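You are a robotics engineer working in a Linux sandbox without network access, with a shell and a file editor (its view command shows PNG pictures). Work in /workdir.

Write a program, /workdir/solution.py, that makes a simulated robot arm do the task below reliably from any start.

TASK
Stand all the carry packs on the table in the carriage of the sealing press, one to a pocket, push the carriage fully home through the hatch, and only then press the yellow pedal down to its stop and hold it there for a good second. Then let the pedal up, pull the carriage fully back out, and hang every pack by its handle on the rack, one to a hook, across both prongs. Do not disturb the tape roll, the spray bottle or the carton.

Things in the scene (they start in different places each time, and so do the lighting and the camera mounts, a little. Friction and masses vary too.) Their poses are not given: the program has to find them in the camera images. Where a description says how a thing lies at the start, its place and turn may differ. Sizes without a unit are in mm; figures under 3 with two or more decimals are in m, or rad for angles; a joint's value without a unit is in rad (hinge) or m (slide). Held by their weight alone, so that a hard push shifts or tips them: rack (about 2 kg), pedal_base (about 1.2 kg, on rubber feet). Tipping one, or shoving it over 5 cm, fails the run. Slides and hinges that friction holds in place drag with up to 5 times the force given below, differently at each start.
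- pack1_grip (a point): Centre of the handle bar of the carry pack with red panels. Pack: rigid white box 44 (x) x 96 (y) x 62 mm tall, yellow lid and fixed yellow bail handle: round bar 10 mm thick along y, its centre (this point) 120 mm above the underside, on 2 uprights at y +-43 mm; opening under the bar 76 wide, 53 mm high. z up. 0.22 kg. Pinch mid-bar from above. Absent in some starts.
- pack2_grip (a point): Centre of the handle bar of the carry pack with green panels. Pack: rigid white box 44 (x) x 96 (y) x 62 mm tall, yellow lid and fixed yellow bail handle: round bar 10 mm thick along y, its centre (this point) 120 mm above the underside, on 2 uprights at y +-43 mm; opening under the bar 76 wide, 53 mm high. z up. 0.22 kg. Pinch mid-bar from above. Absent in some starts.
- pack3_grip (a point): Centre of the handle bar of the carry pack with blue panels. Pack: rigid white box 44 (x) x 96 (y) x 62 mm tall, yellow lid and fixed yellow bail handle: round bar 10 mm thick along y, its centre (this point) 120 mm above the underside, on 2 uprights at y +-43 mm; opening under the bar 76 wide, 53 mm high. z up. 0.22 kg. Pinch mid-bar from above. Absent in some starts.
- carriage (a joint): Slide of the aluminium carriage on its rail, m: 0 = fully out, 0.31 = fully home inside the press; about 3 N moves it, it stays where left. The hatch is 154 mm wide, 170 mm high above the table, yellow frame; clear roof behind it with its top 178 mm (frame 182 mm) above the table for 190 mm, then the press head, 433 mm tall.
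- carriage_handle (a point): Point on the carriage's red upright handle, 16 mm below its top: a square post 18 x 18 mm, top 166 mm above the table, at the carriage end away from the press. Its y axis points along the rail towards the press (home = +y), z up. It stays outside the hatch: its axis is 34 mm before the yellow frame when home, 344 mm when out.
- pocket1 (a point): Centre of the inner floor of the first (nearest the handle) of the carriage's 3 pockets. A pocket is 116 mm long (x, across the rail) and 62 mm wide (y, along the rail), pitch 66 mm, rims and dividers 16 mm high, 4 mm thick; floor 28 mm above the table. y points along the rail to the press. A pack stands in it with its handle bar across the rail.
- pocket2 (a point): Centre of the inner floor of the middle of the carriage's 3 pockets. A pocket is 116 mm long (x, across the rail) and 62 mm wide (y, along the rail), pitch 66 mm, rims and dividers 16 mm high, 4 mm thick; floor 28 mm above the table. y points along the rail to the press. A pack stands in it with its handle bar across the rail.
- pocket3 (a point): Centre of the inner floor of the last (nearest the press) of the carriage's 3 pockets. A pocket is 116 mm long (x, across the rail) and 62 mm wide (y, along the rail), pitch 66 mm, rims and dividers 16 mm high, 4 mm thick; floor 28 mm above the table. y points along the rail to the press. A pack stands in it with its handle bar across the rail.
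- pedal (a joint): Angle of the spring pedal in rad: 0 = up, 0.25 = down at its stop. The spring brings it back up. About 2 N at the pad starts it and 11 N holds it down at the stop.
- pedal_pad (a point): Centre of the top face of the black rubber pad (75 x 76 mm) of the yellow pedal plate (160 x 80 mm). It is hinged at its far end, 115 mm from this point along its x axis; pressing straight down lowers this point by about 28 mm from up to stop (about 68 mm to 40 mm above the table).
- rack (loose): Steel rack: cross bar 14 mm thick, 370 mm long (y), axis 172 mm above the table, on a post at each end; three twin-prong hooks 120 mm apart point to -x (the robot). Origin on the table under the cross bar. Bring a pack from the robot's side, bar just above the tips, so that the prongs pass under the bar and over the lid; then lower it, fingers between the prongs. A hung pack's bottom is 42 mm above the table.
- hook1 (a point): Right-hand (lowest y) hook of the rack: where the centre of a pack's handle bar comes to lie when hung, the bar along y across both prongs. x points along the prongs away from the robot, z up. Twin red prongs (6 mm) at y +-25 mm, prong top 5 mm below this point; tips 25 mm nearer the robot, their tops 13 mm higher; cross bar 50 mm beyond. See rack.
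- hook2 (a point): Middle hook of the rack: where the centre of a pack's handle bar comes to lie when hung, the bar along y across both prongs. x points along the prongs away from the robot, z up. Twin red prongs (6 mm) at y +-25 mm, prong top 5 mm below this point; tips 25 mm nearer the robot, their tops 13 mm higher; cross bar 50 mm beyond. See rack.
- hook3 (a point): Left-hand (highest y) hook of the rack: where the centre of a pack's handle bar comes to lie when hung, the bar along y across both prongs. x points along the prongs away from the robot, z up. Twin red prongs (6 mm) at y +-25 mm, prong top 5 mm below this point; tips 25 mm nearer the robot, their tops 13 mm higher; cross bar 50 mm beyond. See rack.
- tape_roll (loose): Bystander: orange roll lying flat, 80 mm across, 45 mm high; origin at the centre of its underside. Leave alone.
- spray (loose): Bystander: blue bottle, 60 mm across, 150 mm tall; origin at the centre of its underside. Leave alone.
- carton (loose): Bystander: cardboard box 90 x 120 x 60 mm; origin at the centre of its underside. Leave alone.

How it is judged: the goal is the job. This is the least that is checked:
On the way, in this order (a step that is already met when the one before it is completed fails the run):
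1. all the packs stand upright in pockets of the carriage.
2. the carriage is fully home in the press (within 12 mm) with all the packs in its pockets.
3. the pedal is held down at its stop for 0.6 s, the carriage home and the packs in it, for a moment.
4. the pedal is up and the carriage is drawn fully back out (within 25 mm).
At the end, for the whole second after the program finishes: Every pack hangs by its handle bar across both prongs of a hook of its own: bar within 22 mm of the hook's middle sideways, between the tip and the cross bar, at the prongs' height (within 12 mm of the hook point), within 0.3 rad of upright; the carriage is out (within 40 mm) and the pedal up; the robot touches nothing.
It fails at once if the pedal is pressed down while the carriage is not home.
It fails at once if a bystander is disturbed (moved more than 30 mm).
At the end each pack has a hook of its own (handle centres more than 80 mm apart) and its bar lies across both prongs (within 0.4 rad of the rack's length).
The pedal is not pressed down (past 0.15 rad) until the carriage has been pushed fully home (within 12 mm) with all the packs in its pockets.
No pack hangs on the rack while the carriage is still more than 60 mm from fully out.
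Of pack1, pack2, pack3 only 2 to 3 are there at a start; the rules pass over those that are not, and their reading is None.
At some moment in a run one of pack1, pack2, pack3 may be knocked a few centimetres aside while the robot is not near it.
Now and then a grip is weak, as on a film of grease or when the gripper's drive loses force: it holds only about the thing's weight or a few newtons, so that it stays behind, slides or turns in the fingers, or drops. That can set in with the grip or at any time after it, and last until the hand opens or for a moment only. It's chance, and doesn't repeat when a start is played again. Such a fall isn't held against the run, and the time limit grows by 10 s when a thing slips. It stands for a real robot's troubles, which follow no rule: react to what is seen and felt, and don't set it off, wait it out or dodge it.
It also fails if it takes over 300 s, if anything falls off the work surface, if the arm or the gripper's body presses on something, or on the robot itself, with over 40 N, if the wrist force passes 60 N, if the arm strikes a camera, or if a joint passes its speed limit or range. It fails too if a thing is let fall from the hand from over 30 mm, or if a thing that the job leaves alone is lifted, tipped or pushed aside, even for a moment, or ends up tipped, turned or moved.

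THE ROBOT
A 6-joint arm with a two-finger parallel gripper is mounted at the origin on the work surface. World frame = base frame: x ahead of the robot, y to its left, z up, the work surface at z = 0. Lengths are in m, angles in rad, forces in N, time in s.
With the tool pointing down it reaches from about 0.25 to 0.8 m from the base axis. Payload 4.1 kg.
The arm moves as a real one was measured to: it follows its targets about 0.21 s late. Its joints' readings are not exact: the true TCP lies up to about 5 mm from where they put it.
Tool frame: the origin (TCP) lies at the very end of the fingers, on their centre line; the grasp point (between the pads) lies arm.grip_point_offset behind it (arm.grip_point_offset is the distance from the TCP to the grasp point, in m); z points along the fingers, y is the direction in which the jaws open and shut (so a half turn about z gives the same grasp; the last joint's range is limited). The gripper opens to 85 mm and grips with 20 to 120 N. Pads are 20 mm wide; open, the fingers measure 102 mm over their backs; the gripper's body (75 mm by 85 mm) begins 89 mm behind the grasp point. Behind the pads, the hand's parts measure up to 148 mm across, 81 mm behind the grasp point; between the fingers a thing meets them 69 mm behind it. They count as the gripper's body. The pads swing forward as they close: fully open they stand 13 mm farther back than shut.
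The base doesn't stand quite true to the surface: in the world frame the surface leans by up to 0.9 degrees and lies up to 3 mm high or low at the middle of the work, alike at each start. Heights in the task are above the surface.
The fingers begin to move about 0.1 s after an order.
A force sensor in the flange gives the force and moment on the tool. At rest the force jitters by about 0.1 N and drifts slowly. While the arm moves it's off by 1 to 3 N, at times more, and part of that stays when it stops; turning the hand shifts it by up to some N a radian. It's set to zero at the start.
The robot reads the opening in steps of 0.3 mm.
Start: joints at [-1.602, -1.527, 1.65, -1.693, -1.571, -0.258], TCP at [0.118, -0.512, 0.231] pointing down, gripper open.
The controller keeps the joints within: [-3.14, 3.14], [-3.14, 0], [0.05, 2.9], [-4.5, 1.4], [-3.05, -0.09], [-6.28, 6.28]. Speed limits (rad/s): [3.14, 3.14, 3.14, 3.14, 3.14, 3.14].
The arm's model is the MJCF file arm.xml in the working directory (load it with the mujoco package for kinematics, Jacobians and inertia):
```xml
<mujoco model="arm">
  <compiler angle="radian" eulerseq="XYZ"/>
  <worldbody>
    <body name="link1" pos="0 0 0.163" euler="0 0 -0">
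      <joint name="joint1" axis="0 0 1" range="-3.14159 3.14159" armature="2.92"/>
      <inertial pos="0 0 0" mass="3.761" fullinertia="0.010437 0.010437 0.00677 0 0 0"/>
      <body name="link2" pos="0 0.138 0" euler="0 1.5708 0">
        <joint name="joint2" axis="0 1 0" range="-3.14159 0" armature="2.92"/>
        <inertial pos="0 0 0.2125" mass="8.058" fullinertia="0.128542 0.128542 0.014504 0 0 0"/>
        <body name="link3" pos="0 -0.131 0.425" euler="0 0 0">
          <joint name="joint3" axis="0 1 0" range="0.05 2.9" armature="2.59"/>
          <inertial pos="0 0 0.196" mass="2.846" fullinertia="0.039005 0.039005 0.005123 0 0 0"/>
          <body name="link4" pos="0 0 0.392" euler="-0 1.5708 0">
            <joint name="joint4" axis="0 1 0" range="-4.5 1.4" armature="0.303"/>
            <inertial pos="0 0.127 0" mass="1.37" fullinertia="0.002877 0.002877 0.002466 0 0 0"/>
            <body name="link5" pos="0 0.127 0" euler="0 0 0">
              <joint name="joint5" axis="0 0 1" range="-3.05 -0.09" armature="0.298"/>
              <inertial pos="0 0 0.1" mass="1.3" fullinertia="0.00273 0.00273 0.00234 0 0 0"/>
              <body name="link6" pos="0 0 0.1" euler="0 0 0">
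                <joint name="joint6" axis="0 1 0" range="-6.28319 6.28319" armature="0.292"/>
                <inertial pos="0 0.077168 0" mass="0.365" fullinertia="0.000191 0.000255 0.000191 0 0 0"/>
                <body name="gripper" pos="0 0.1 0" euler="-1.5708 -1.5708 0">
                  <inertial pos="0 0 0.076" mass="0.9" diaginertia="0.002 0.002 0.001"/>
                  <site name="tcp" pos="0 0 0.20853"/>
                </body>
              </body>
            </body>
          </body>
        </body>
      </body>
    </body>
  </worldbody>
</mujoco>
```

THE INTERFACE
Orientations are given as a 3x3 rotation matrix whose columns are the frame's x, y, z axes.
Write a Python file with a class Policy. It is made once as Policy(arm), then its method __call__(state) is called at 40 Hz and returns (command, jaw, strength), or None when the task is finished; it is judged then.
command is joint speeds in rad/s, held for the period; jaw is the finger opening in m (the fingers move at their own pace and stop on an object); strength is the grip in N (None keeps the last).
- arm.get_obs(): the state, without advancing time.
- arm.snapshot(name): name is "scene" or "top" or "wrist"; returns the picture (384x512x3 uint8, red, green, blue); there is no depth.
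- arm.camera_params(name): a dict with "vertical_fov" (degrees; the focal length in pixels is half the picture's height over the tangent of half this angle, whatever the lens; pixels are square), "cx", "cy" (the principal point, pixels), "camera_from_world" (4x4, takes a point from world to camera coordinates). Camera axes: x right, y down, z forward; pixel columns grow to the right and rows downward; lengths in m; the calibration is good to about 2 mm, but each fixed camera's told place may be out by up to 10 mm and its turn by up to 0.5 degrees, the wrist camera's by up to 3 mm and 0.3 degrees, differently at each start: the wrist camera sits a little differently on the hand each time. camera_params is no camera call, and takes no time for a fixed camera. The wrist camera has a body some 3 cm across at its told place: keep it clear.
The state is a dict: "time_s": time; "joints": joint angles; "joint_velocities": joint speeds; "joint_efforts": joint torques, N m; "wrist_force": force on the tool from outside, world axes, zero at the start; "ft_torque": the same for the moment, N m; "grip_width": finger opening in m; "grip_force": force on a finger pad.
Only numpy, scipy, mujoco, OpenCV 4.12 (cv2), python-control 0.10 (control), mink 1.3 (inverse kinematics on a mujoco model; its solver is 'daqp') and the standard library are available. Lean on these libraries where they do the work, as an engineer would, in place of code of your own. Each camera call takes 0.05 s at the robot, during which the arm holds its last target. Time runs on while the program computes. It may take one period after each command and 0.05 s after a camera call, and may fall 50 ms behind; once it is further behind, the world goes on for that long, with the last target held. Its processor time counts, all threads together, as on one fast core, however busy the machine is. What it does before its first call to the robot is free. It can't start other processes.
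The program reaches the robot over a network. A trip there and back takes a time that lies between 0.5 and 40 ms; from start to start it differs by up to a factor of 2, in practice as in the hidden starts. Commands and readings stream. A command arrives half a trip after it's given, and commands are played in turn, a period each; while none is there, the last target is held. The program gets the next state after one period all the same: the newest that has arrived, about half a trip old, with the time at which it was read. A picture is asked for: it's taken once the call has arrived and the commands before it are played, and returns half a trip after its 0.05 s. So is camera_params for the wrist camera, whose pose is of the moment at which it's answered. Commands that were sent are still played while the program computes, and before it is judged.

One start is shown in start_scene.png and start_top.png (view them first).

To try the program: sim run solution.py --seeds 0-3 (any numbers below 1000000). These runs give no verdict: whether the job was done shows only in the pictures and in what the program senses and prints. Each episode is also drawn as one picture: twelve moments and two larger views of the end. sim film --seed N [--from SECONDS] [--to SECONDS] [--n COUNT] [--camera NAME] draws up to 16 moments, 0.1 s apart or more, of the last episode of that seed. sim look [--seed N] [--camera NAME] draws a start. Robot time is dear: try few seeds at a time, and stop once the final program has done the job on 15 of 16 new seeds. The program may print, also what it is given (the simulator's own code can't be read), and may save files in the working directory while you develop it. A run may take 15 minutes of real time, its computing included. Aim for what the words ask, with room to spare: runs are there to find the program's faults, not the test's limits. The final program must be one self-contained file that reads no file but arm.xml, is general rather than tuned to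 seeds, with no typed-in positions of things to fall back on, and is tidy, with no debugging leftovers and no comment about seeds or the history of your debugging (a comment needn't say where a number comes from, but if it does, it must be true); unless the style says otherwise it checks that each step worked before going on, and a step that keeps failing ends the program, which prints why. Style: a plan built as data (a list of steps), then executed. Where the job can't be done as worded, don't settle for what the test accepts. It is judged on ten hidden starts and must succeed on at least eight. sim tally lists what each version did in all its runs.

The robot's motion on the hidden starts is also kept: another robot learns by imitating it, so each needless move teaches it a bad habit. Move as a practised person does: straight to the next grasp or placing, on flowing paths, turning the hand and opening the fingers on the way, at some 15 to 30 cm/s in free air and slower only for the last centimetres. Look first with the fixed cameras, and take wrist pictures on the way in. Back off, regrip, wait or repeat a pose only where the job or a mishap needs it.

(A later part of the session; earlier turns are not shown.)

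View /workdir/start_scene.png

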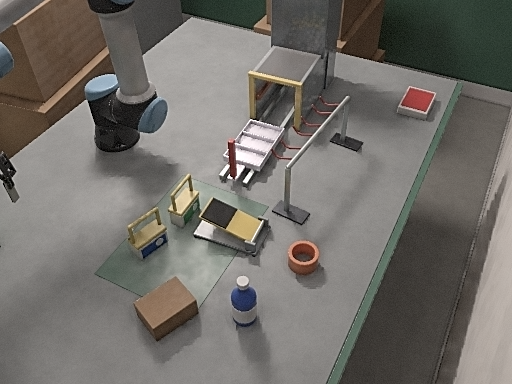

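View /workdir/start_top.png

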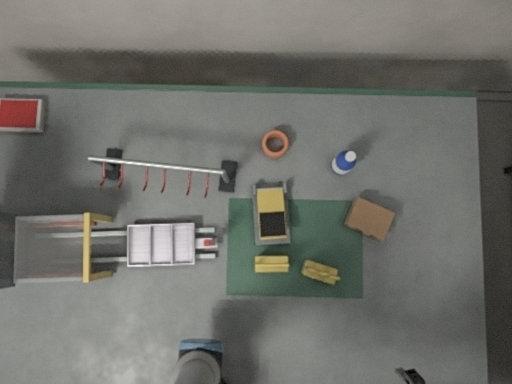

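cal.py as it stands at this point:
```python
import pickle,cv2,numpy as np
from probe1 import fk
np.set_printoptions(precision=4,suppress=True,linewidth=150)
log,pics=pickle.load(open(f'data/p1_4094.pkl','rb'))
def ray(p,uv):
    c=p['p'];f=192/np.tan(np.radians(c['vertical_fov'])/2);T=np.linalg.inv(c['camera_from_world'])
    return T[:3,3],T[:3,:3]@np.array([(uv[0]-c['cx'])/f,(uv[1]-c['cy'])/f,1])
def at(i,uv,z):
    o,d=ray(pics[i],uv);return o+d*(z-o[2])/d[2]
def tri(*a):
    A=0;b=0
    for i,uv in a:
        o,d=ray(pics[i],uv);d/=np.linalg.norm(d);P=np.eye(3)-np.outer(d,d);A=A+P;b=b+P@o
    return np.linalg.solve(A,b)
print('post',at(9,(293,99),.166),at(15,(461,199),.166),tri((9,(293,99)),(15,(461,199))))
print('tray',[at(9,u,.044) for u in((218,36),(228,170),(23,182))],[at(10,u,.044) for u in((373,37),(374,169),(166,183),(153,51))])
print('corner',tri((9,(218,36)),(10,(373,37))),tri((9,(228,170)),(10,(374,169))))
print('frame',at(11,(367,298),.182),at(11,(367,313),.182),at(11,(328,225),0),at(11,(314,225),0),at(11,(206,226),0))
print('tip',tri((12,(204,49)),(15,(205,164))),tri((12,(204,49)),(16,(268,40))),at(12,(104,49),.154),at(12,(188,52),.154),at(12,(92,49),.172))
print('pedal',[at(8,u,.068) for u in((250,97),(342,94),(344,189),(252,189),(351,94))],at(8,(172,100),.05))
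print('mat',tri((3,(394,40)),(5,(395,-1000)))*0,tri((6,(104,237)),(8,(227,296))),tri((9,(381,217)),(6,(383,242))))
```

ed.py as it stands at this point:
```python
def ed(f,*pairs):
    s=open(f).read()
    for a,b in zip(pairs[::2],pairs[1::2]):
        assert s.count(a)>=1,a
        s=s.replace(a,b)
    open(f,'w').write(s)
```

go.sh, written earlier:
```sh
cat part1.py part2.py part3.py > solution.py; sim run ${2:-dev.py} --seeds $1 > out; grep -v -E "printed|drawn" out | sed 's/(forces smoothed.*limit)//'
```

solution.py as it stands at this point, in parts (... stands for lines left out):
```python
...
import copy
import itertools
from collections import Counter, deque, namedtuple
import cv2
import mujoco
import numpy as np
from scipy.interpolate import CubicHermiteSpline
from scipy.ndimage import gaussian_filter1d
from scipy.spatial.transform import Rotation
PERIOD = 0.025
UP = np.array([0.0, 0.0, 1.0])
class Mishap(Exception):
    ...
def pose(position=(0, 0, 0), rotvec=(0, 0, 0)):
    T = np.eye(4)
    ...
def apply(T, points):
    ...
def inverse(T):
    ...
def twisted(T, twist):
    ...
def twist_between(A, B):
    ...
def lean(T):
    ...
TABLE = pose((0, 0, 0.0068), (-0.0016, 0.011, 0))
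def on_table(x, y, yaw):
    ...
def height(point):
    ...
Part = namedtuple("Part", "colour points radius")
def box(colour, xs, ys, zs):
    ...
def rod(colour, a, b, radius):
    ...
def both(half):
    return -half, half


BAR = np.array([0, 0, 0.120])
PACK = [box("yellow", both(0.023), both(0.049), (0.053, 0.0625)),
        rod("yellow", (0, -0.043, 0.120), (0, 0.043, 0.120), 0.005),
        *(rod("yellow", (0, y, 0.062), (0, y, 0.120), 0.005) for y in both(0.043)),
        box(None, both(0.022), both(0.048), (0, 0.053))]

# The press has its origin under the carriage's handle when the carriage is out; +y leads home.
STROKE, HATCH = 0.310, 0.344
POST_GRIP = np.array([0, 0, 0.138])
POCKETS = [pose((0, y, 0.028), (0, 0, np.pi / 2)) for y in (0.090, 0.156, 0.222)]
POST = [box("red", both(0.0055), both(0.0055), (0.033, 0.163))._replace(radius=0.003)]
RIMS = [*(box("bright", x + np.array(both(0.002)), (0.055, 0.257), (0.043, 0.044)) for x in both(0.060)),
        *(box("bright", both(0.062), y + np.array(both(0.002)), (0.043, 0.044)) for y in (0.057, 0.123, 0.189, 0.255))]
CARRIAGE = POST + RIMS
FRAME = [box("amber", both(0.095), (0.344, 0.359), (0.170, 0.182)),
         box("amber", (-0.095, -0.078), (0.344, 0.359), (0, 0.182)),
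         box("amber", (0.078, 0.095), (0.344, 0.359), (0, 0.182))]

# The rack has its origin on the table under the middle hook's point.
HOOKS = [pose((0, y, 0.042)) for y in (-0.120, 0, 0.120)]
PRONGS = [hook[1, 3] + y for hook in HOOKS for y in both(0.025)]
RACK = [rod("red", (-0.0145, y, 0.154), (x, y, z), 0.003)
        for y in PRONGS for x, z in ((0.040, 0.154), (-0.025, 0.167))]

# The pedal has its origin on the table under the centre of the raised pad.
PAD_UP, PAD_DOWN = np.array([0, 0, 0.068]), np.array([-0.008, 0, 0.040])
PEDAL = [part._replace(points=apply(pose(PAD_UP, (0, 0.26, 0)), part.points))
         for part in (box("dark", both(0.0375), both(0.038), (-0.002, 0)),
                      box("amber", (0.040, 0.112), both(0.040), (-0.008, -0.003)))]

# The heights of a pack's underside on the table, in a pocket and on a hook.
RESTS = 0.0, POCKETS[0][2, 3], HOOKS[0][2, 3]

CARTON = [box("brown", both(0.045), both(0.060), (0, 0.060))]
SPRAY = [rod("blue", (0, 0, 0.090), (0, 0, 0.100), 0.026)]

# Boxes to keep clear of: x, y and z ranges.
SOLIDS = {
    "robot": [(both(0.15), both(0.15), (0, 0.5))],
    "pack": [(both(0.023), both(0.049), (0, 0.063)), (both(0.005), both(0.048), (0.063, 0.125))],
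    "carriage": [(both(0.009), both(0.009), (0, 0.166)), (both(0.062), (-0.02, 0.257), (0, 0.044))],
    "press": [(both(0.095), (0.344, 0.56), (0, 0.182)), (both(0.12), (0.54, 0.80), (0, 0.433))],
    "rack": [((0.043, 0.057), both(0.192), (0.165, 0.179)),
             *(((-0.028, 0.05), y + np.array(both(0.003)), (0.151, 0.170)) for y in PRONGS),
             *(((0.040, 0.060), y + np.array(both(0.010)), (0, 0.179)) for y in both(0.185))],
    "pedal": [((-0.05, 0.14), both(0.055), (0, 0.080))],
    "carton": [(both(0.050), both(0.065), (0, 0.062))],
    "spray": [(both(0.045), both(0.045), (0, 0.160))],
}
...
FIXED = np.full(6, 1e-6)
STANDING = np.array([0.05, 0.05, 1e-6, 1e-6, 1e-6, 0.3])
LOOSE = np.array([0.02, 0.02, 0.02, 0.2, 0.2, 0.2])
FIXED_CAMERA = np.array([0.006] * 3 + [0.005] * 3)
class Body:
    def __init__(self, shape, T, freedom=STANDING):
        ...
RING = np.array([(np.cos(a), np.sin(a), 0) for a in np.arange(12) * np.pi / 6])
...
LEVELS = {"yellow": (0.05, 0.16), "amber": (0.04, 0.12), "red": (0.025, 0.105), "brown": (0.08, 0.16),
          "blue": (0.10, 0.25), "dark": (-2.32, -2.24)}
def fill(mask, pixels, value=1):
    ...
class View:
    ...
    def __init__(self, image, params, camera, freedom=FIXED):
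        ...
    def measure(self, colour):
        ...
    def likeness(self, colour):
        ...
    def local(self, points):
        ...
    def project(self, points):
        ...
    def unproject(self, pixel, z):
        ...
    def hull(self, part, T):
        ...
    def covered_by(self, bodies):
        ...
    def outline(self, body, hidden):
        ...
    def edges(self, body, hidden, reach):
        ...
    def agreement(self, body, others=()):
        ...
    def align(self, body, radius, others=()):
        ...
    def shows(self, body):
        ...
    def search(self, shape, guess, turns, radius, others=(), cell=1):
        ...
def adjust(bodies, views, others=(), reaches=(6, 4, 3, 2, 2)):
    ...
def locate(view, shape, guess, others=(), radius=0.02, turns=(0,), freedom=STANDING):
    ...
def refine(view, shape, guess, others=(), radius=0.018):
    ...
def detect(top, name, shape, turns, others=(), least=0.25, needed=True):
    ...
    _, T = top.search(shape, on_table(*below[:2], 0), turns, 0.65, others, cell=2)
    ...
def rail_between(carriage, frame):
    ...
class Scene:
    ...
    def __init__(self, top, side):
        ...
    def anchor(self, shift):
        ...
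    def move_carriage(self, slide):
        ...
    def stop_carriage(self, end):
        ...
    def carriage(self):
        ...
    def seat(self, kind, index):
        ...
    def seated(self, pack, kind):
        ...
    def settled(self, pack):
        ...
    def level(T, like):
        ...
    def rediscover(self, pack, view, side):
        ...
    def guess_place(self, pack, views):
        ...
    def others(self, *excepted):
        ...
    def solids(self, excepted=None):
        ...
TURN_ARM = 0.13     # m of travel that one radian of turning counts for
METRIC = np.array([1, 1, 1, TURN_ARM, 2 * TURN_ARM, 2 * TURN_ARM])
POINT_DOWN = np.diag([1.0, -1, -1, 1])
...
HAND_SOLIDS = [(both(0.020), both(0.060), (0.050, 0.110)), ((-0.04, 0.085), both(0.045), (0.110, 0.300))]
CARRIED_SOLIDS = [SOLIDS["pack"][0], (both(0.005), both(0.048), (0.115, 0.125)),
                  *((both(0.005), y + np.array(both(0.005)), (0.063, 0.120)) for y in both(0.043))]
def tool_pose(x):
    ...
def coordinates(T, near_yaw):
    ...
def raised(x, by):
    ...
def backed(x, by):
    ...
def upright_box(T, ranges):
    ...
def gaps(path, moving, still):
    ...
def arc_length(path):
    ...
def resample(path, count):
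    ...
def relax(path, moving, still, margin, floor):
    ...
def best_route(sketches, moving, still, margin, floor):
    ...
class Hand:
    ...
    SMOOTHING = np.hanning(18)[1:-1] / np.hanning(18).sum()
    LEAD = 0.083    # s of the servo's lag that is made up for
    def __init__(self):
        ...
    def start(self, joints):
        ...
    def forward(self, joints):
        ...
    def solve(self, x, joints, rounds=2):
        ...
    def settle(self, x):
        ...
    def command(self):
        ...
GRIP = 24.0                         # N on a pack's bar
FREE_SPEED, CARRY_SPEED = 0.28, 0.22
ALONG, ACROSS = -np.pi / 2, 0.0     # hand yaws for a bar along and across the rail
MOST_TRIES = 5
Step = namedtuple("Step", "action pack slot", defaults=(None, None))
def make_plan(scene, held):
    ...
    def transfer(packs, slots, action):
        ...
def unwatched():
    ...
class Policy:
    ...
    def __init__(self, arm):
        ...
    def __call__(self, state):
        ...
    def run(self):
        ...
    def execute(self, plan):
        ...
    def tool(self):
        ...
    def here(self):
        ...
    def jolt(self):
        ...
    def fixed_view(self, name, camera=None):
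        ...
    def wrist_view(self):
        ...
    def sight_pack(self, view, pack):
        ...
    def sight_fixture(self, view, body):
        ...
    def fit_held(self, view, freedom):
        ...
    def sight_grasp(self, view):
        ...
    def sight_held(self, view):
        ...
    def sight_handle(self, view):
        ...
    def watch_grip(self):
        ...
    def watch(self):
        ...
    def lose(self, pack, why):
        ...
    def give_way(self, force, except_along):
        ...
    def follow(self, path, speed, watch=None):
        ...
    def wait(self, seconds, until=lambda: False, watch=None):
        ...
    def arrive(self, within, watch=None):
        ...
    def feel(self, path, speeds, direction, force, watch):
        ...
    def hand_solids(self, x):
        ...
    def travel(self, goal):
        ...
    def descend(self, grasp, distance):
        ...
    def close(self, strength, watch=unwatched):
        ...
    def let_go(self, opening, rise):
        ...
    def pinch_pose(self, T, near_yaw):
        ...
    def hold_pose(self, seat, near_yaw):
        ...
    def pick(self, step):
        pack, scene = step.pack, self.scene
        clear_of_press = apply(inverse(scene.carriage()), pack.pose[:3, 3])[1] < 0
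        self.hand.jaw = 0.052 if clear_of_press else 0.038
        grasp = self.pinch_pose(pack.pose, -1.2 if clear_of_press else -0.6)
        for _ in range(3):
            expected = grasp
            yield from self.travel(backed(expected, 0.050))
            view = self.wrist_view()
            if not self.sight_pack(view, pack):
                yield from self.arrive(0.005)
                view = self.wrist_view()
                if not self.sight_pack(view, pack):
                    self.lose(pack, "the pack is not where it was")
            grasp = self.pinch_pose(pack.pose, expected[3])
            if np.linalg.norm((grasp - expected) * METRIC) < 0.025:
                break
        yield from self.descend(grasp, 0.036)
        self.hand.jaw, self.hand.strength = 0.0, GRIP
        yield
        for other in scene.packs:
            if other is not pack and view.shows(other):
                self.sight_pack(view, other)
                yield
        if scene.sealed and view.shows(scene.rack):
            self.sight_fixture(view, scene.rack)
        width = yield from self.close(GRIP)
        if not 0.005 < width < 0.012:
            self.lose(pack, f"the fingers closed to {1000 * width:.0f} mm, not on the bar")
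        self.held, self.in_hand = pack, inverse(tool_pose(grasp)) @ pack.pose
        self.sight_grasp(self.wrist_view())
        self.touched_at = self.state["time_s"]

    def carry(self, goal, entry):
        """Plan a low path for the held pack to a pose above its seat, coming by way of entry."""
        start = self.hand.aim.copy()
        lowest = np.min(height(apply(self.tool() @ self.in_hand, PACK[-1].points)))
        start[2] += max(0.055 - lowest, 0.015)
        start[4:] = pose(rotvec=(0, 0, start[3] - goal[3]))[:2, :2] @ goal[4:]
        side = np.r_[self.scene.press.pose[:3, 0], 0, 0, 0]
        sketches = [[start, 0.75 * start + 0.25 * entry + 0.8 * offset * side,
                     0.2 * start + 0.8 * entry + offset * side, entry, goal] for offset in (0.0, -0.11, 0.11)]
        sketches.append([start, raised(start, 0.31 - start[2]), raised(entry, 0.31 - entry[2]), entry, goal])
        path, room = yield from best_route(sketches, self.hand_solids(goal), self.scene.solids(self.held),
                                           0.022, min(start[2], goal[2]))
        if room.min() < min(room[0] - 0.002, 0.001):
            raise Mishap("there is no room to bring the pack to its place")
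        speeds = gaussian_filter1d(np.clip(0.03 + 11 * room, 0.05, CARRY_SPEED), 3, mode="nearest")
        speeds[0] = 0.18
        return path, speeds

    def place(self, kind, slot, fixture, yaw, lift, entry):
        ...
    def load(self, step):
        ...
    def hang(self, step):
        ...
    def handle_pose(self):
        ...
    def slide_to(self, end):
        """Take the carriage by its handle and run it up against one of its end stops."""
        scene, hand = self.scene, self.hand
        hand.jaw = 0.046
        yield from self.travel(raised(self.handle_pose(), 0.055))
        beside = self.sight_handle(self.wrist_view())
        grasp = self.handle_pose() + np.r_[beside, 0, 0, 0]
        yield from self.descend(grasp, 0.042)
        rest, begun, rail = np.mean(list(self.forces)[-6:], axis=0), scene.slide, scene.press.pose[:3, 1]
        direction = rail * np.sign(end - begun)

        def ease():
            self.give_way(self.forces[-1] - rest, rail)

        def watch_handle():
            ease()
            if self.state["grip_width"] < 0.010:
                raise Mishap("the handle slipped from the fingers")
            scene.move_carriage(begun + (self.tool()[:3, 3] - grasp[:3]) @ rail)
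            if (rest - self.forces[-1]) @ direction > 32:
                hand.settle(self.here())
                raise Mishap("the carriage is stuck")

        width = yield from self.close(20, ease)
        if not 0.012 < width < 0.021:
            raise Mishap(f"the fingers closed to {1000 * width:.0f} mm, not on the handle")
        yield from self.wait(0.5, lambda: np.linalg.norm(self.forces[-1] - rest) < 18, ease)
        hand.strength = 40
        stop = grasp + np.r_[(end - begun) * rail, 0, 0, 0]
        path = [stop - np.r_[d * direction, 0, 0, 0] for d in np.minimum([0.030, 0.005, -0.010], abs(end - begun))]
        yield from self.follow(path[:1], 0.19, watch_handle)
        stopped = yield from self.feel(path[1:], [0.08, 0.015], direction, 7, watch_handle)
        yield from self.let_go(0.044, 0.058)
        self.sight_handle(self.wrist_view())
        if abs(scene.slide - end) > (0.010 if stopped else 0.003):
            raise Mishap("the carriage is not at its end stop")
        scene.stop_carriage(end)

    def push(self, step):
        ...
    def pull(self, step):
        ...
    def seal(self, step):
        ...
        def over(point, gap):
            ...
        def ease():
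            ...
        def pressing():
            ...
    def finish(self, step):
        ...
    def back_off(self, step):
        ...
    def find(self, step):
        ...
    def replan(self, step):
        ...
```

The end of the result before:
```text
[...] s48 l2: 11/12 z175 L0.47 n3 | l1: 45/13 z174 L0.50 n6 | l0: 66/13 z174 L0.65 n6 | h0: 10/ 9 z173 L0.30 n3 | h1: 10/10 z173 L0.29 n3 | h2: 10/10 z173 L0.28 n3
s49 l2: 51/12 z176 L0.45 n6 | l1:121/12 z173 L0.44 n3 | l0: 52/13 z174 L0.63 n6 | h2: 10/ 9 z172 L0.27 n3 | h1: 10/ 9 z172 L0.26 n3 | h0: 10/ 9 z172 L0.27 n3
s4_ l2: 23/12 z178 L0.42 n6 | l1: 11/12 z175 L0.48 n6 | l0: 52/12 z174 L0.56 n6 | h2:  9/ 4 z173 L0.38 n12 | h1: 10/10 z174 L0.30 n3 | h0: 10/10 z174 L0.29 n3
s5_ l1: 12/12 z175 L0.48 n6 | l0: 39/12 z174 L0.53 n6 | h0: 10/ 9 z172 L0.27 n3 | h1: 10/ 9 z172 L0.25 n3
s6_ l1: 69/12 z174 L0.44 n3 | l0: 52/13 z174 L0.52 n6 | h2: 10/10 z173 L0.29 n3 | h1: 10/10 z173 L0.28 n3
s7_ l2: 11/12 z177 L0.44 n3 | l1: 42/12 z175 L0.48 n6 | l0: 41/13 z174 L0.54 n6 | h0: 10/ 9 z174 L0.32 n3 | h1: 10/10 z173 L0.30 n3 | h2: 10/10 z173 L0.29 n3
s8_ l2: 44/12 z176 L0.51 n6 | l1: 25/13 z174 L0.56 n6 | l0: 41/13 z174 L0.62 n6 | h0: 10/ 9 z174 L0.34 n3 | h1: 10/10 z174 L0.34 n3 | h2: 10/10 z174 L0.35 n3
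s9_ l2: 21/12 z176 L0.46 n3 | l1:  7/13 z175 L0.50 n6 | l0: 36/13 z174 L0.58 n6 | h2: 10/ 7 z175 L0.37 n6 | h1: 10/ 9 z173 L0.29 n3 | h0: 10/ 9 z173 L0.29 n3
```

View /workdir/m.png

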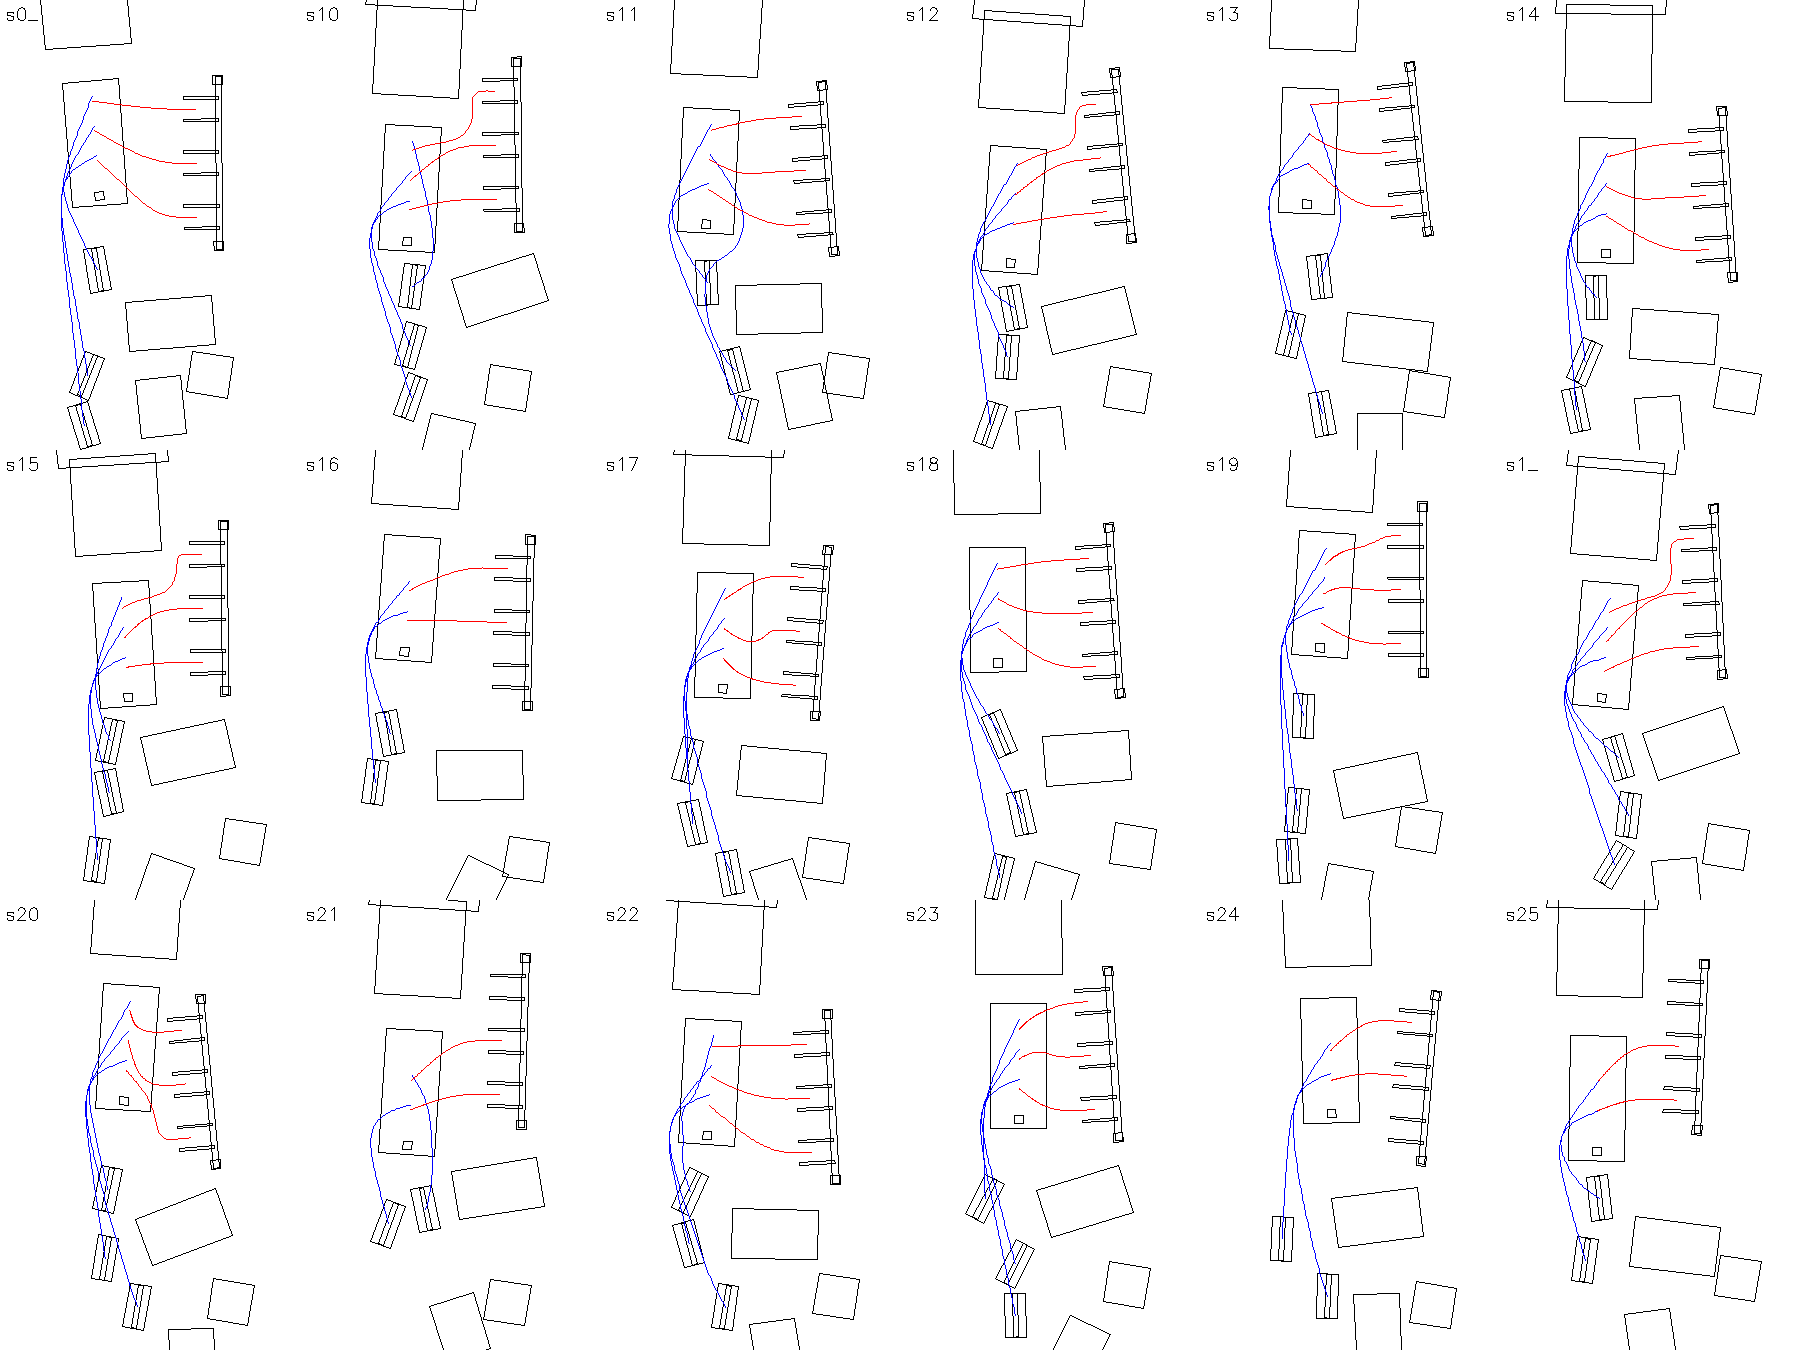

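```bash
cd /workdir; python - <<'E'
from cal import *
print('----')
c=np.array([.4257,.0554]);a=.0588;R=np.array([[np.cos(a),np.sin(a)],[-np.sin(a),np.cos(a)]])
for u,z in(((367,305),.182),((361,325),.178),((360,350),.178)):print(R@(at(11,u,z)[:2]-c))
import cv2
cv2.imwrite('m.png',cv2.resize(pics[11]['im'][260:380,300:420,::-1],None,fx=6,fy=6))
from ed import ed
ed('part1.py','"press": [(both(0.095), (0.344, 0.56), (0, 0.182)), (both(0.12), (0.54, 0.80), (0, 0.433))],','''"press": [(both(0.095), (0.344, 0.359), (0, 0.182)), (both(0.090), (0.359, 0.55), (0, 0.178)),
              (both(0.12), (0.54, 0.80), (0, 0.433))],''')
ed('part3.py','min(room[0] - 0.002, 0.001)','min(room[0], 0) - 0.003','''        beside = self.sight_handle(self.wrist_view())
''','''        view = self.wrist_view()
        beside = self.sight_handle(view)
''','''        yield from self.descend(grasp, 0.042)
''','''        yield from self.descend(grasp, 0.042)
        if view.shows(scene.rack):
            self.sight_fixture(view, scene.rack)
''','''        if scene.sealed and view.shows(scene.rack):
            self.sight_fixture(view, scene.rack)
''','')
E
cat part1.py part2.py part3.py > solution.py;OMP_NUM_THREADS=1 python t4.py | grep -E "^s(10|12|1_|39|4_|19)";  sh go.sh 0,1,12,13
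```

View /workdir/m.png

```text
post [0.4263 0.0586 0.166 ] [0.4287 0.0566 0.166 ] [0.4262 0.058  0.1612]
tray [array([0.4819, 0.1162, 0.044 ]), array([0.3589, 0.1091, 0.044 ]), array([0.3469, 0.3103, 0.044 ])] [array([0.481, 0.116, 0.044]), array([0.3599, 0.107 , 0.044 ]), array([0.3459, 0.3101, 0.044 ]), array([0.469 , 0.3158, 0.044 ])]
corner [0.4813 0.1162 0.0447] [0.3604 0.1087 0.0497]
frame [0.3157 0.3844 0.182 ] [0.3149 0.3973 0.182 ] [0.3131 0.3849 0.    ] [0.3303 0.3849 0.    ] [0.4633 0.3862 0.    ]
tip [ 0.6502  0.0708 -0.0819] [0.5423 0.1677 0.7274] [0.6909 0.0988 0.154 ] [0.6307 0.1008 0.154 ] [0.6923 0.1009 0.172 ]
pedal [array([ 0.5767, -0.2678,  0.068 ]), array([ 0.5032, -0.2702,  0.068 ]), array([ 0.4977, -0.1923,  0.068 ]), array([ 0.5752, -0.1923,  0.068 ]), array([ 0.496 , -0.2702,  0.068 ])] [ 0.643  -0.2654  0.05  ]
mat [ 0. -0.  0.] [ 0.6038 -0.0602  0.0119] [ 0.3042 -0.0527  0.015 ]
----
[-0.0905  0.3409]
[-0.0869  0.3606]
[-0.0861  0.3832]
s10 l2: 27/12 z178 L0.41 n3 | l1: 11/12 z175 L0.49 n6 | l0: 32/12 z174 L0.55 n6 | h2:  9/ 2 z173 L0.37 n12 | h1: 10/10 z174 L0.30 n3 | h0: 10/10 z173 L0.29 n3
s12 l2:  8/12 z178 L0.42 n6 | l1: 52/12 z175 L0.46 n6 | l0: 20/12 z174 L0.56 n6 | h2:  9/ 1 z178 L0.38 n12 | h1: 10/10 z173 L0.29 n3 | h0: 10/10 z173 L0.29 n3
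s19 l2: 80/12 z176 L0.45 n6 | l1: 13/12 z174 L0.59 n6 | l0: 55/12 z174 L0.64 n6 | h2:  9/ 6 z173 L0.28 n12 | h1: 10/ 9 z172 L0.27 n3 | h0: 10/ 9 z173 L0.28 n3
s1_ l2: 26/12 z177 L0.45 n6 | l1: 11/12 z175 L0.53 n6 | l0: 44/12 z175 L0.59 n6 | h2:  9/ 4 z173 L0.39 n12 | h1: 10/10 z174 L0.31 n3 | h0: 10/10 z174 L0.30 n3
s39 l2: 38/12 z176 L0.46 n6 | l1: 11/13 z175 L0.56 n6 | l0: 75/13 z174 L0.60 n6 | h2: 10/ 5 z172 L0.39 n12 | h1: 10/10 z174 L0.31 n3 | h0: 10/10 z173 L0.29 n3
s4_ l2: 23/12 z178 L0.42 n6 | l1: 11/12 z175 L0.48 n6 | l0: 52/12 z174 L0.56 n6 | h2:  9/ 4 z173 L0.38 n12 | h1: 10/10 z174 L0.30 n3 | h0: 10/10 z174 L0.29 n3
seed 0: ran (62.89 s, 0.3 s of it while the program computed)
  peaks : {'wrist_N': 26.84, 'joint_speed': 0.53}
    id 30006
    Done: 3 packs sealed and hung.
seed 1: ran (64.12 s, 0.33 s of it while the program computed)
  peaks : {'wrist_N': 26.81, 'joint_speed': 0.53}
    id 30007
    Done: 3 packs sealed and hung.
seed 12: ran (60.99 s, 0.28 s of it while the program computed)
  peaks : {'wrist_N': 27.39, 'joint_speed': 0.54}
    id 30008
    Done: 3 packs sealed and hung.
seed 13: ran (62.57 s, 0.29 s of it while the program computed)
  peaks : {'wrist_N': 26.09, 'joint_speed': 0.54}
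    id 30009
    Done: 3 packs sealed and hung.
4 run
```

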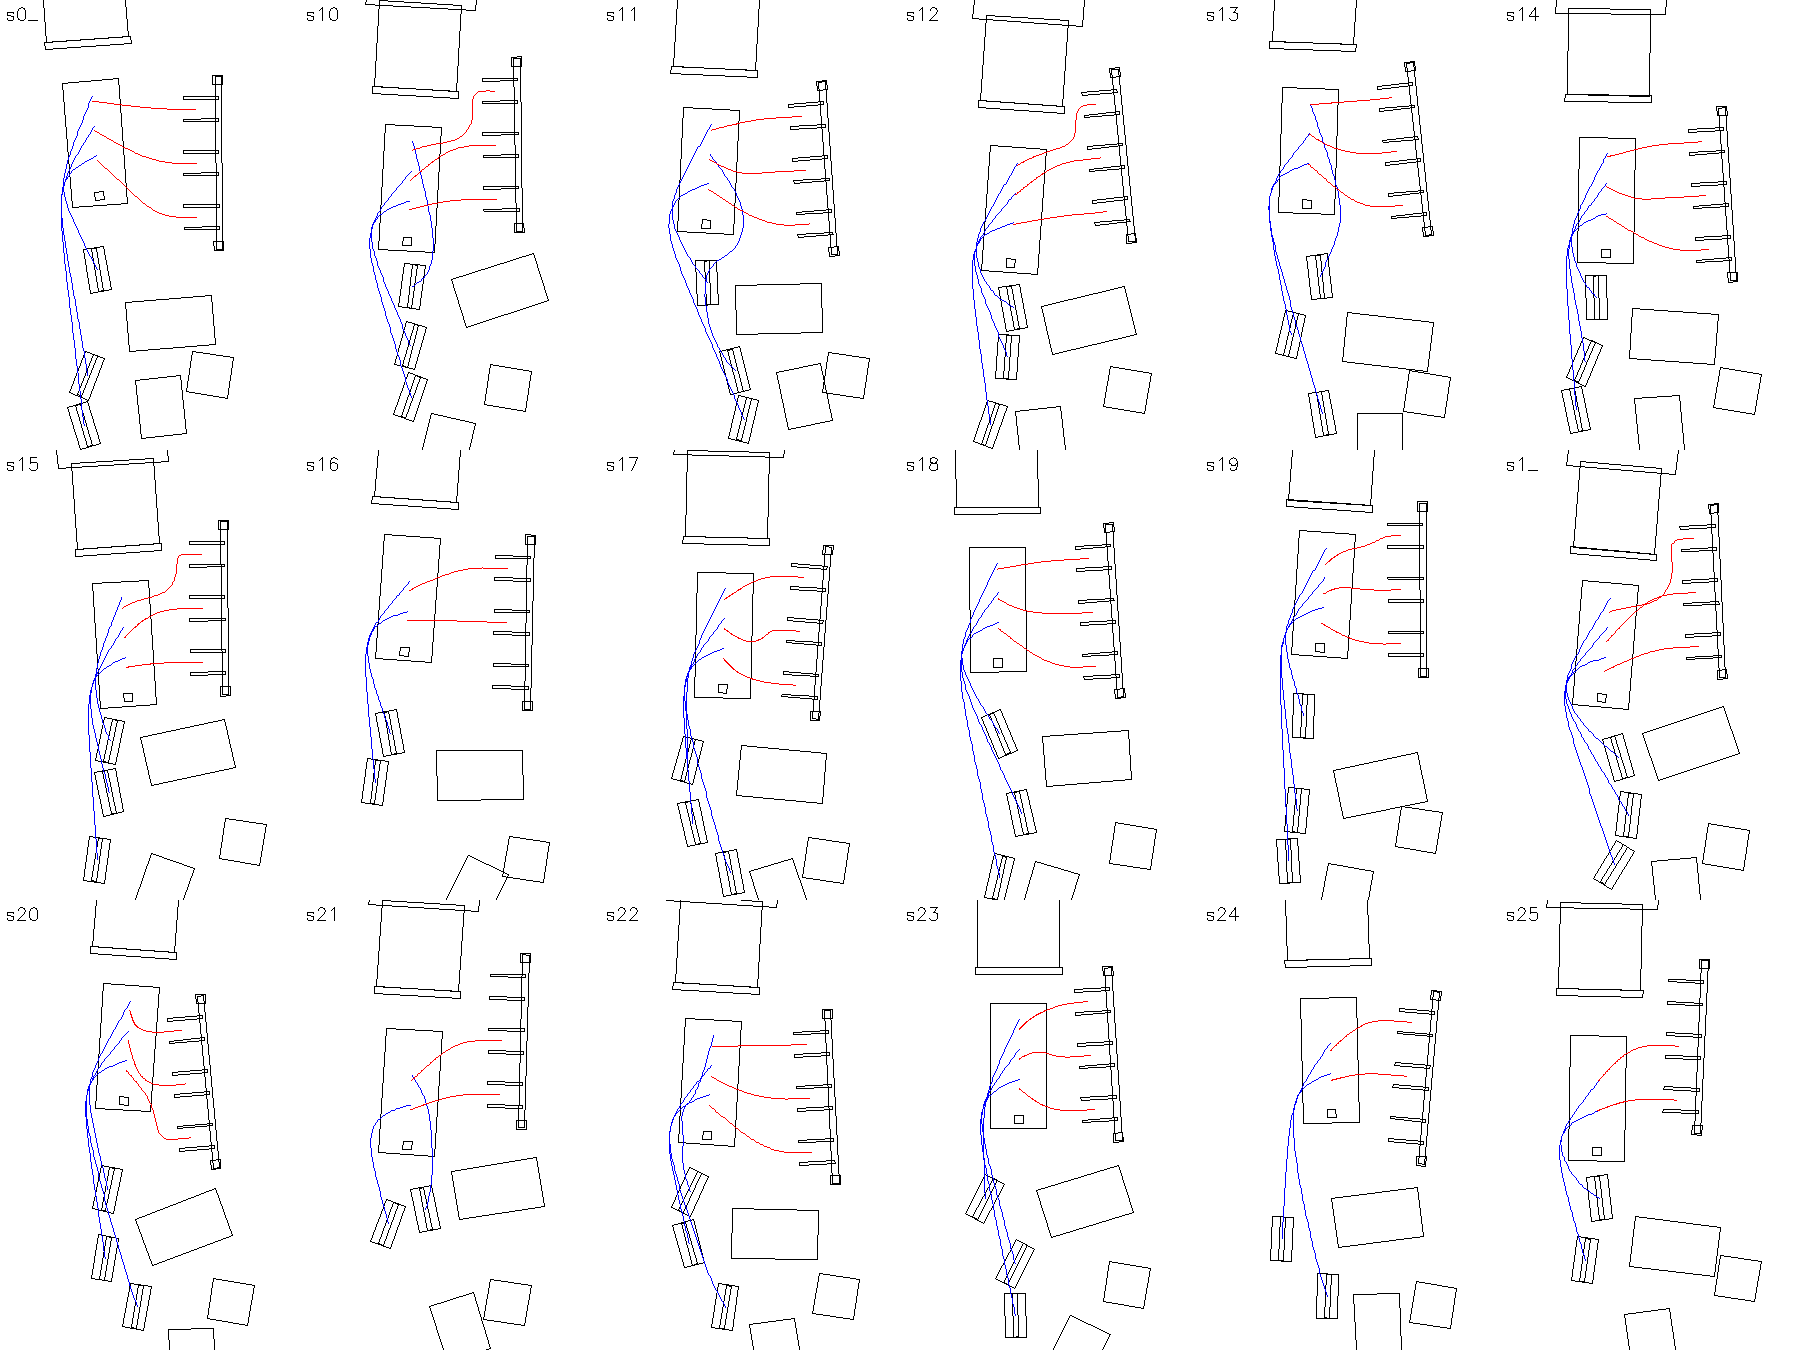

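```bash
cd /workdir; grep drawn out; python rd.py 30006 | tail -42; python rd.py 30006 p "range(17,30)"
```

View /workdir/m.png

```text
seed 0 drawn, picture: /workdir/pics/film_67_0.png
seed 1 drawn, picture: /workdir/pics/film_67_1.png
seed 12 drawn, picture: /workdir/pics/film_67_12.png
seed 13 drawn, picture: /workdir/pics/film_67_13.png
36.0 pull  None
   route len=0.43 room=22 ends=22,45 zmax=0.229
   pic17 post ag=0.84 d=[-0.6  0.   0.  -0.   0.   0. ]
   pic17 rack ag=0.84 d=[ 6.2  0.7  0.   0.  -0.   0.5]
   41.61 feel True to-end=[3.3 8.9 1.5]
   pic18 post ag=0.71 d=[ 0.8  0.9 -0.  -0.   0.   0. ]
42.2 pick 0 None
   route len=0.30 room=31 ends=31,61 zmax=0.216
   pic19 pack ag=0.98 d=[ 0.3 -4.4 -0.  -0.  -0.  -3.2]
   pic19 pack ag=0.99 d=[-0.1 -4.7 -0.  -0.  -0.   7.2]
   pic19 pack ag=0.74 d=[ 0.  -4.8 -0.   0.  -0.  -4.6]
   pic19 pack ag=0.74 d=[ 0.  -4.8 -0.   0.  -0.  -4.6]
   pic20 held d=[-0.5  0.5 -2.1  0.  -0.   0. ]
44.7 hang 0 2
   route len=0.40 room=4 ends=9,10 zmax=0.173
   pic21 held d=[-0.   0.  -4.3  7.2 11.1  0. ]
   pic21 rack ag=0.63 d=[-14.6  -0.1   0.    0.   -0.   -7.4]
   48.52 feel True to-end=[-0.  -0.1  8.5]
   pic22 pack ag=0.91 d=[ -0.1   0.1   0.    0.    0.  -11.8]
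49.0 pick 1 None
   route len=0.35 room=15 ends=15,60 zmax=0.216
   pic23 pack ag=0.98 d=[ 0.2  0.3 -0.  -0.  -0.  -1.1]
   pic23 pack ag=0.93 d=[-0.4 -5.2 -0.   0.   0.   7.7]
   pic24 held d=[-0.7  0.5 -3.4  0.   0.   0. ]
51.8 hang 1 1
   route len=0.31 room=9 ends=9,10 zmax=0.174
   pic25 held d=[-0.   0.4 -6.3  7.5 13.3  0. ]
   pic25 rack ag=0.71 d=[ 2.7  0.   0.  -0.  -0.   0.8]
   54.59 feel True to-end=[-0.1  0.   7.6]
   pic26 pack ag=0.92 d=[-0.1 -0.3  0.   0.  -0.  -5.1]
55.1 pick 2 None
   route len=0.33 room=15 ends=15,48 zmax=0.216
   pic27 pack ag=0.98 d=[ 0.4  1.  -0.   0.  -0.   1.6]
   pic28 held d=[-0.6  0.6 -3.4 -0.  -0.  -0. ]
57.7 hang 2 0
   route len=0.30 room=9 ends=9,10 zmax=0.174
   pic29 held d=[-0.   0.7 -5.1 -1.6 16.7  0. ]
   pic29 rack ag=0.75 d=[-2.6 -0.2  0.  -0.  -0.   0.3]
   60.49 feel True to-end=[-0.1  0.   8.1]
   pic30 pack ag=0.94 d=[ -1.2  -0.8   0.    0.    0.  -55.2]
61.0 finish  None
Done: 3 packs sealed and hung.
```

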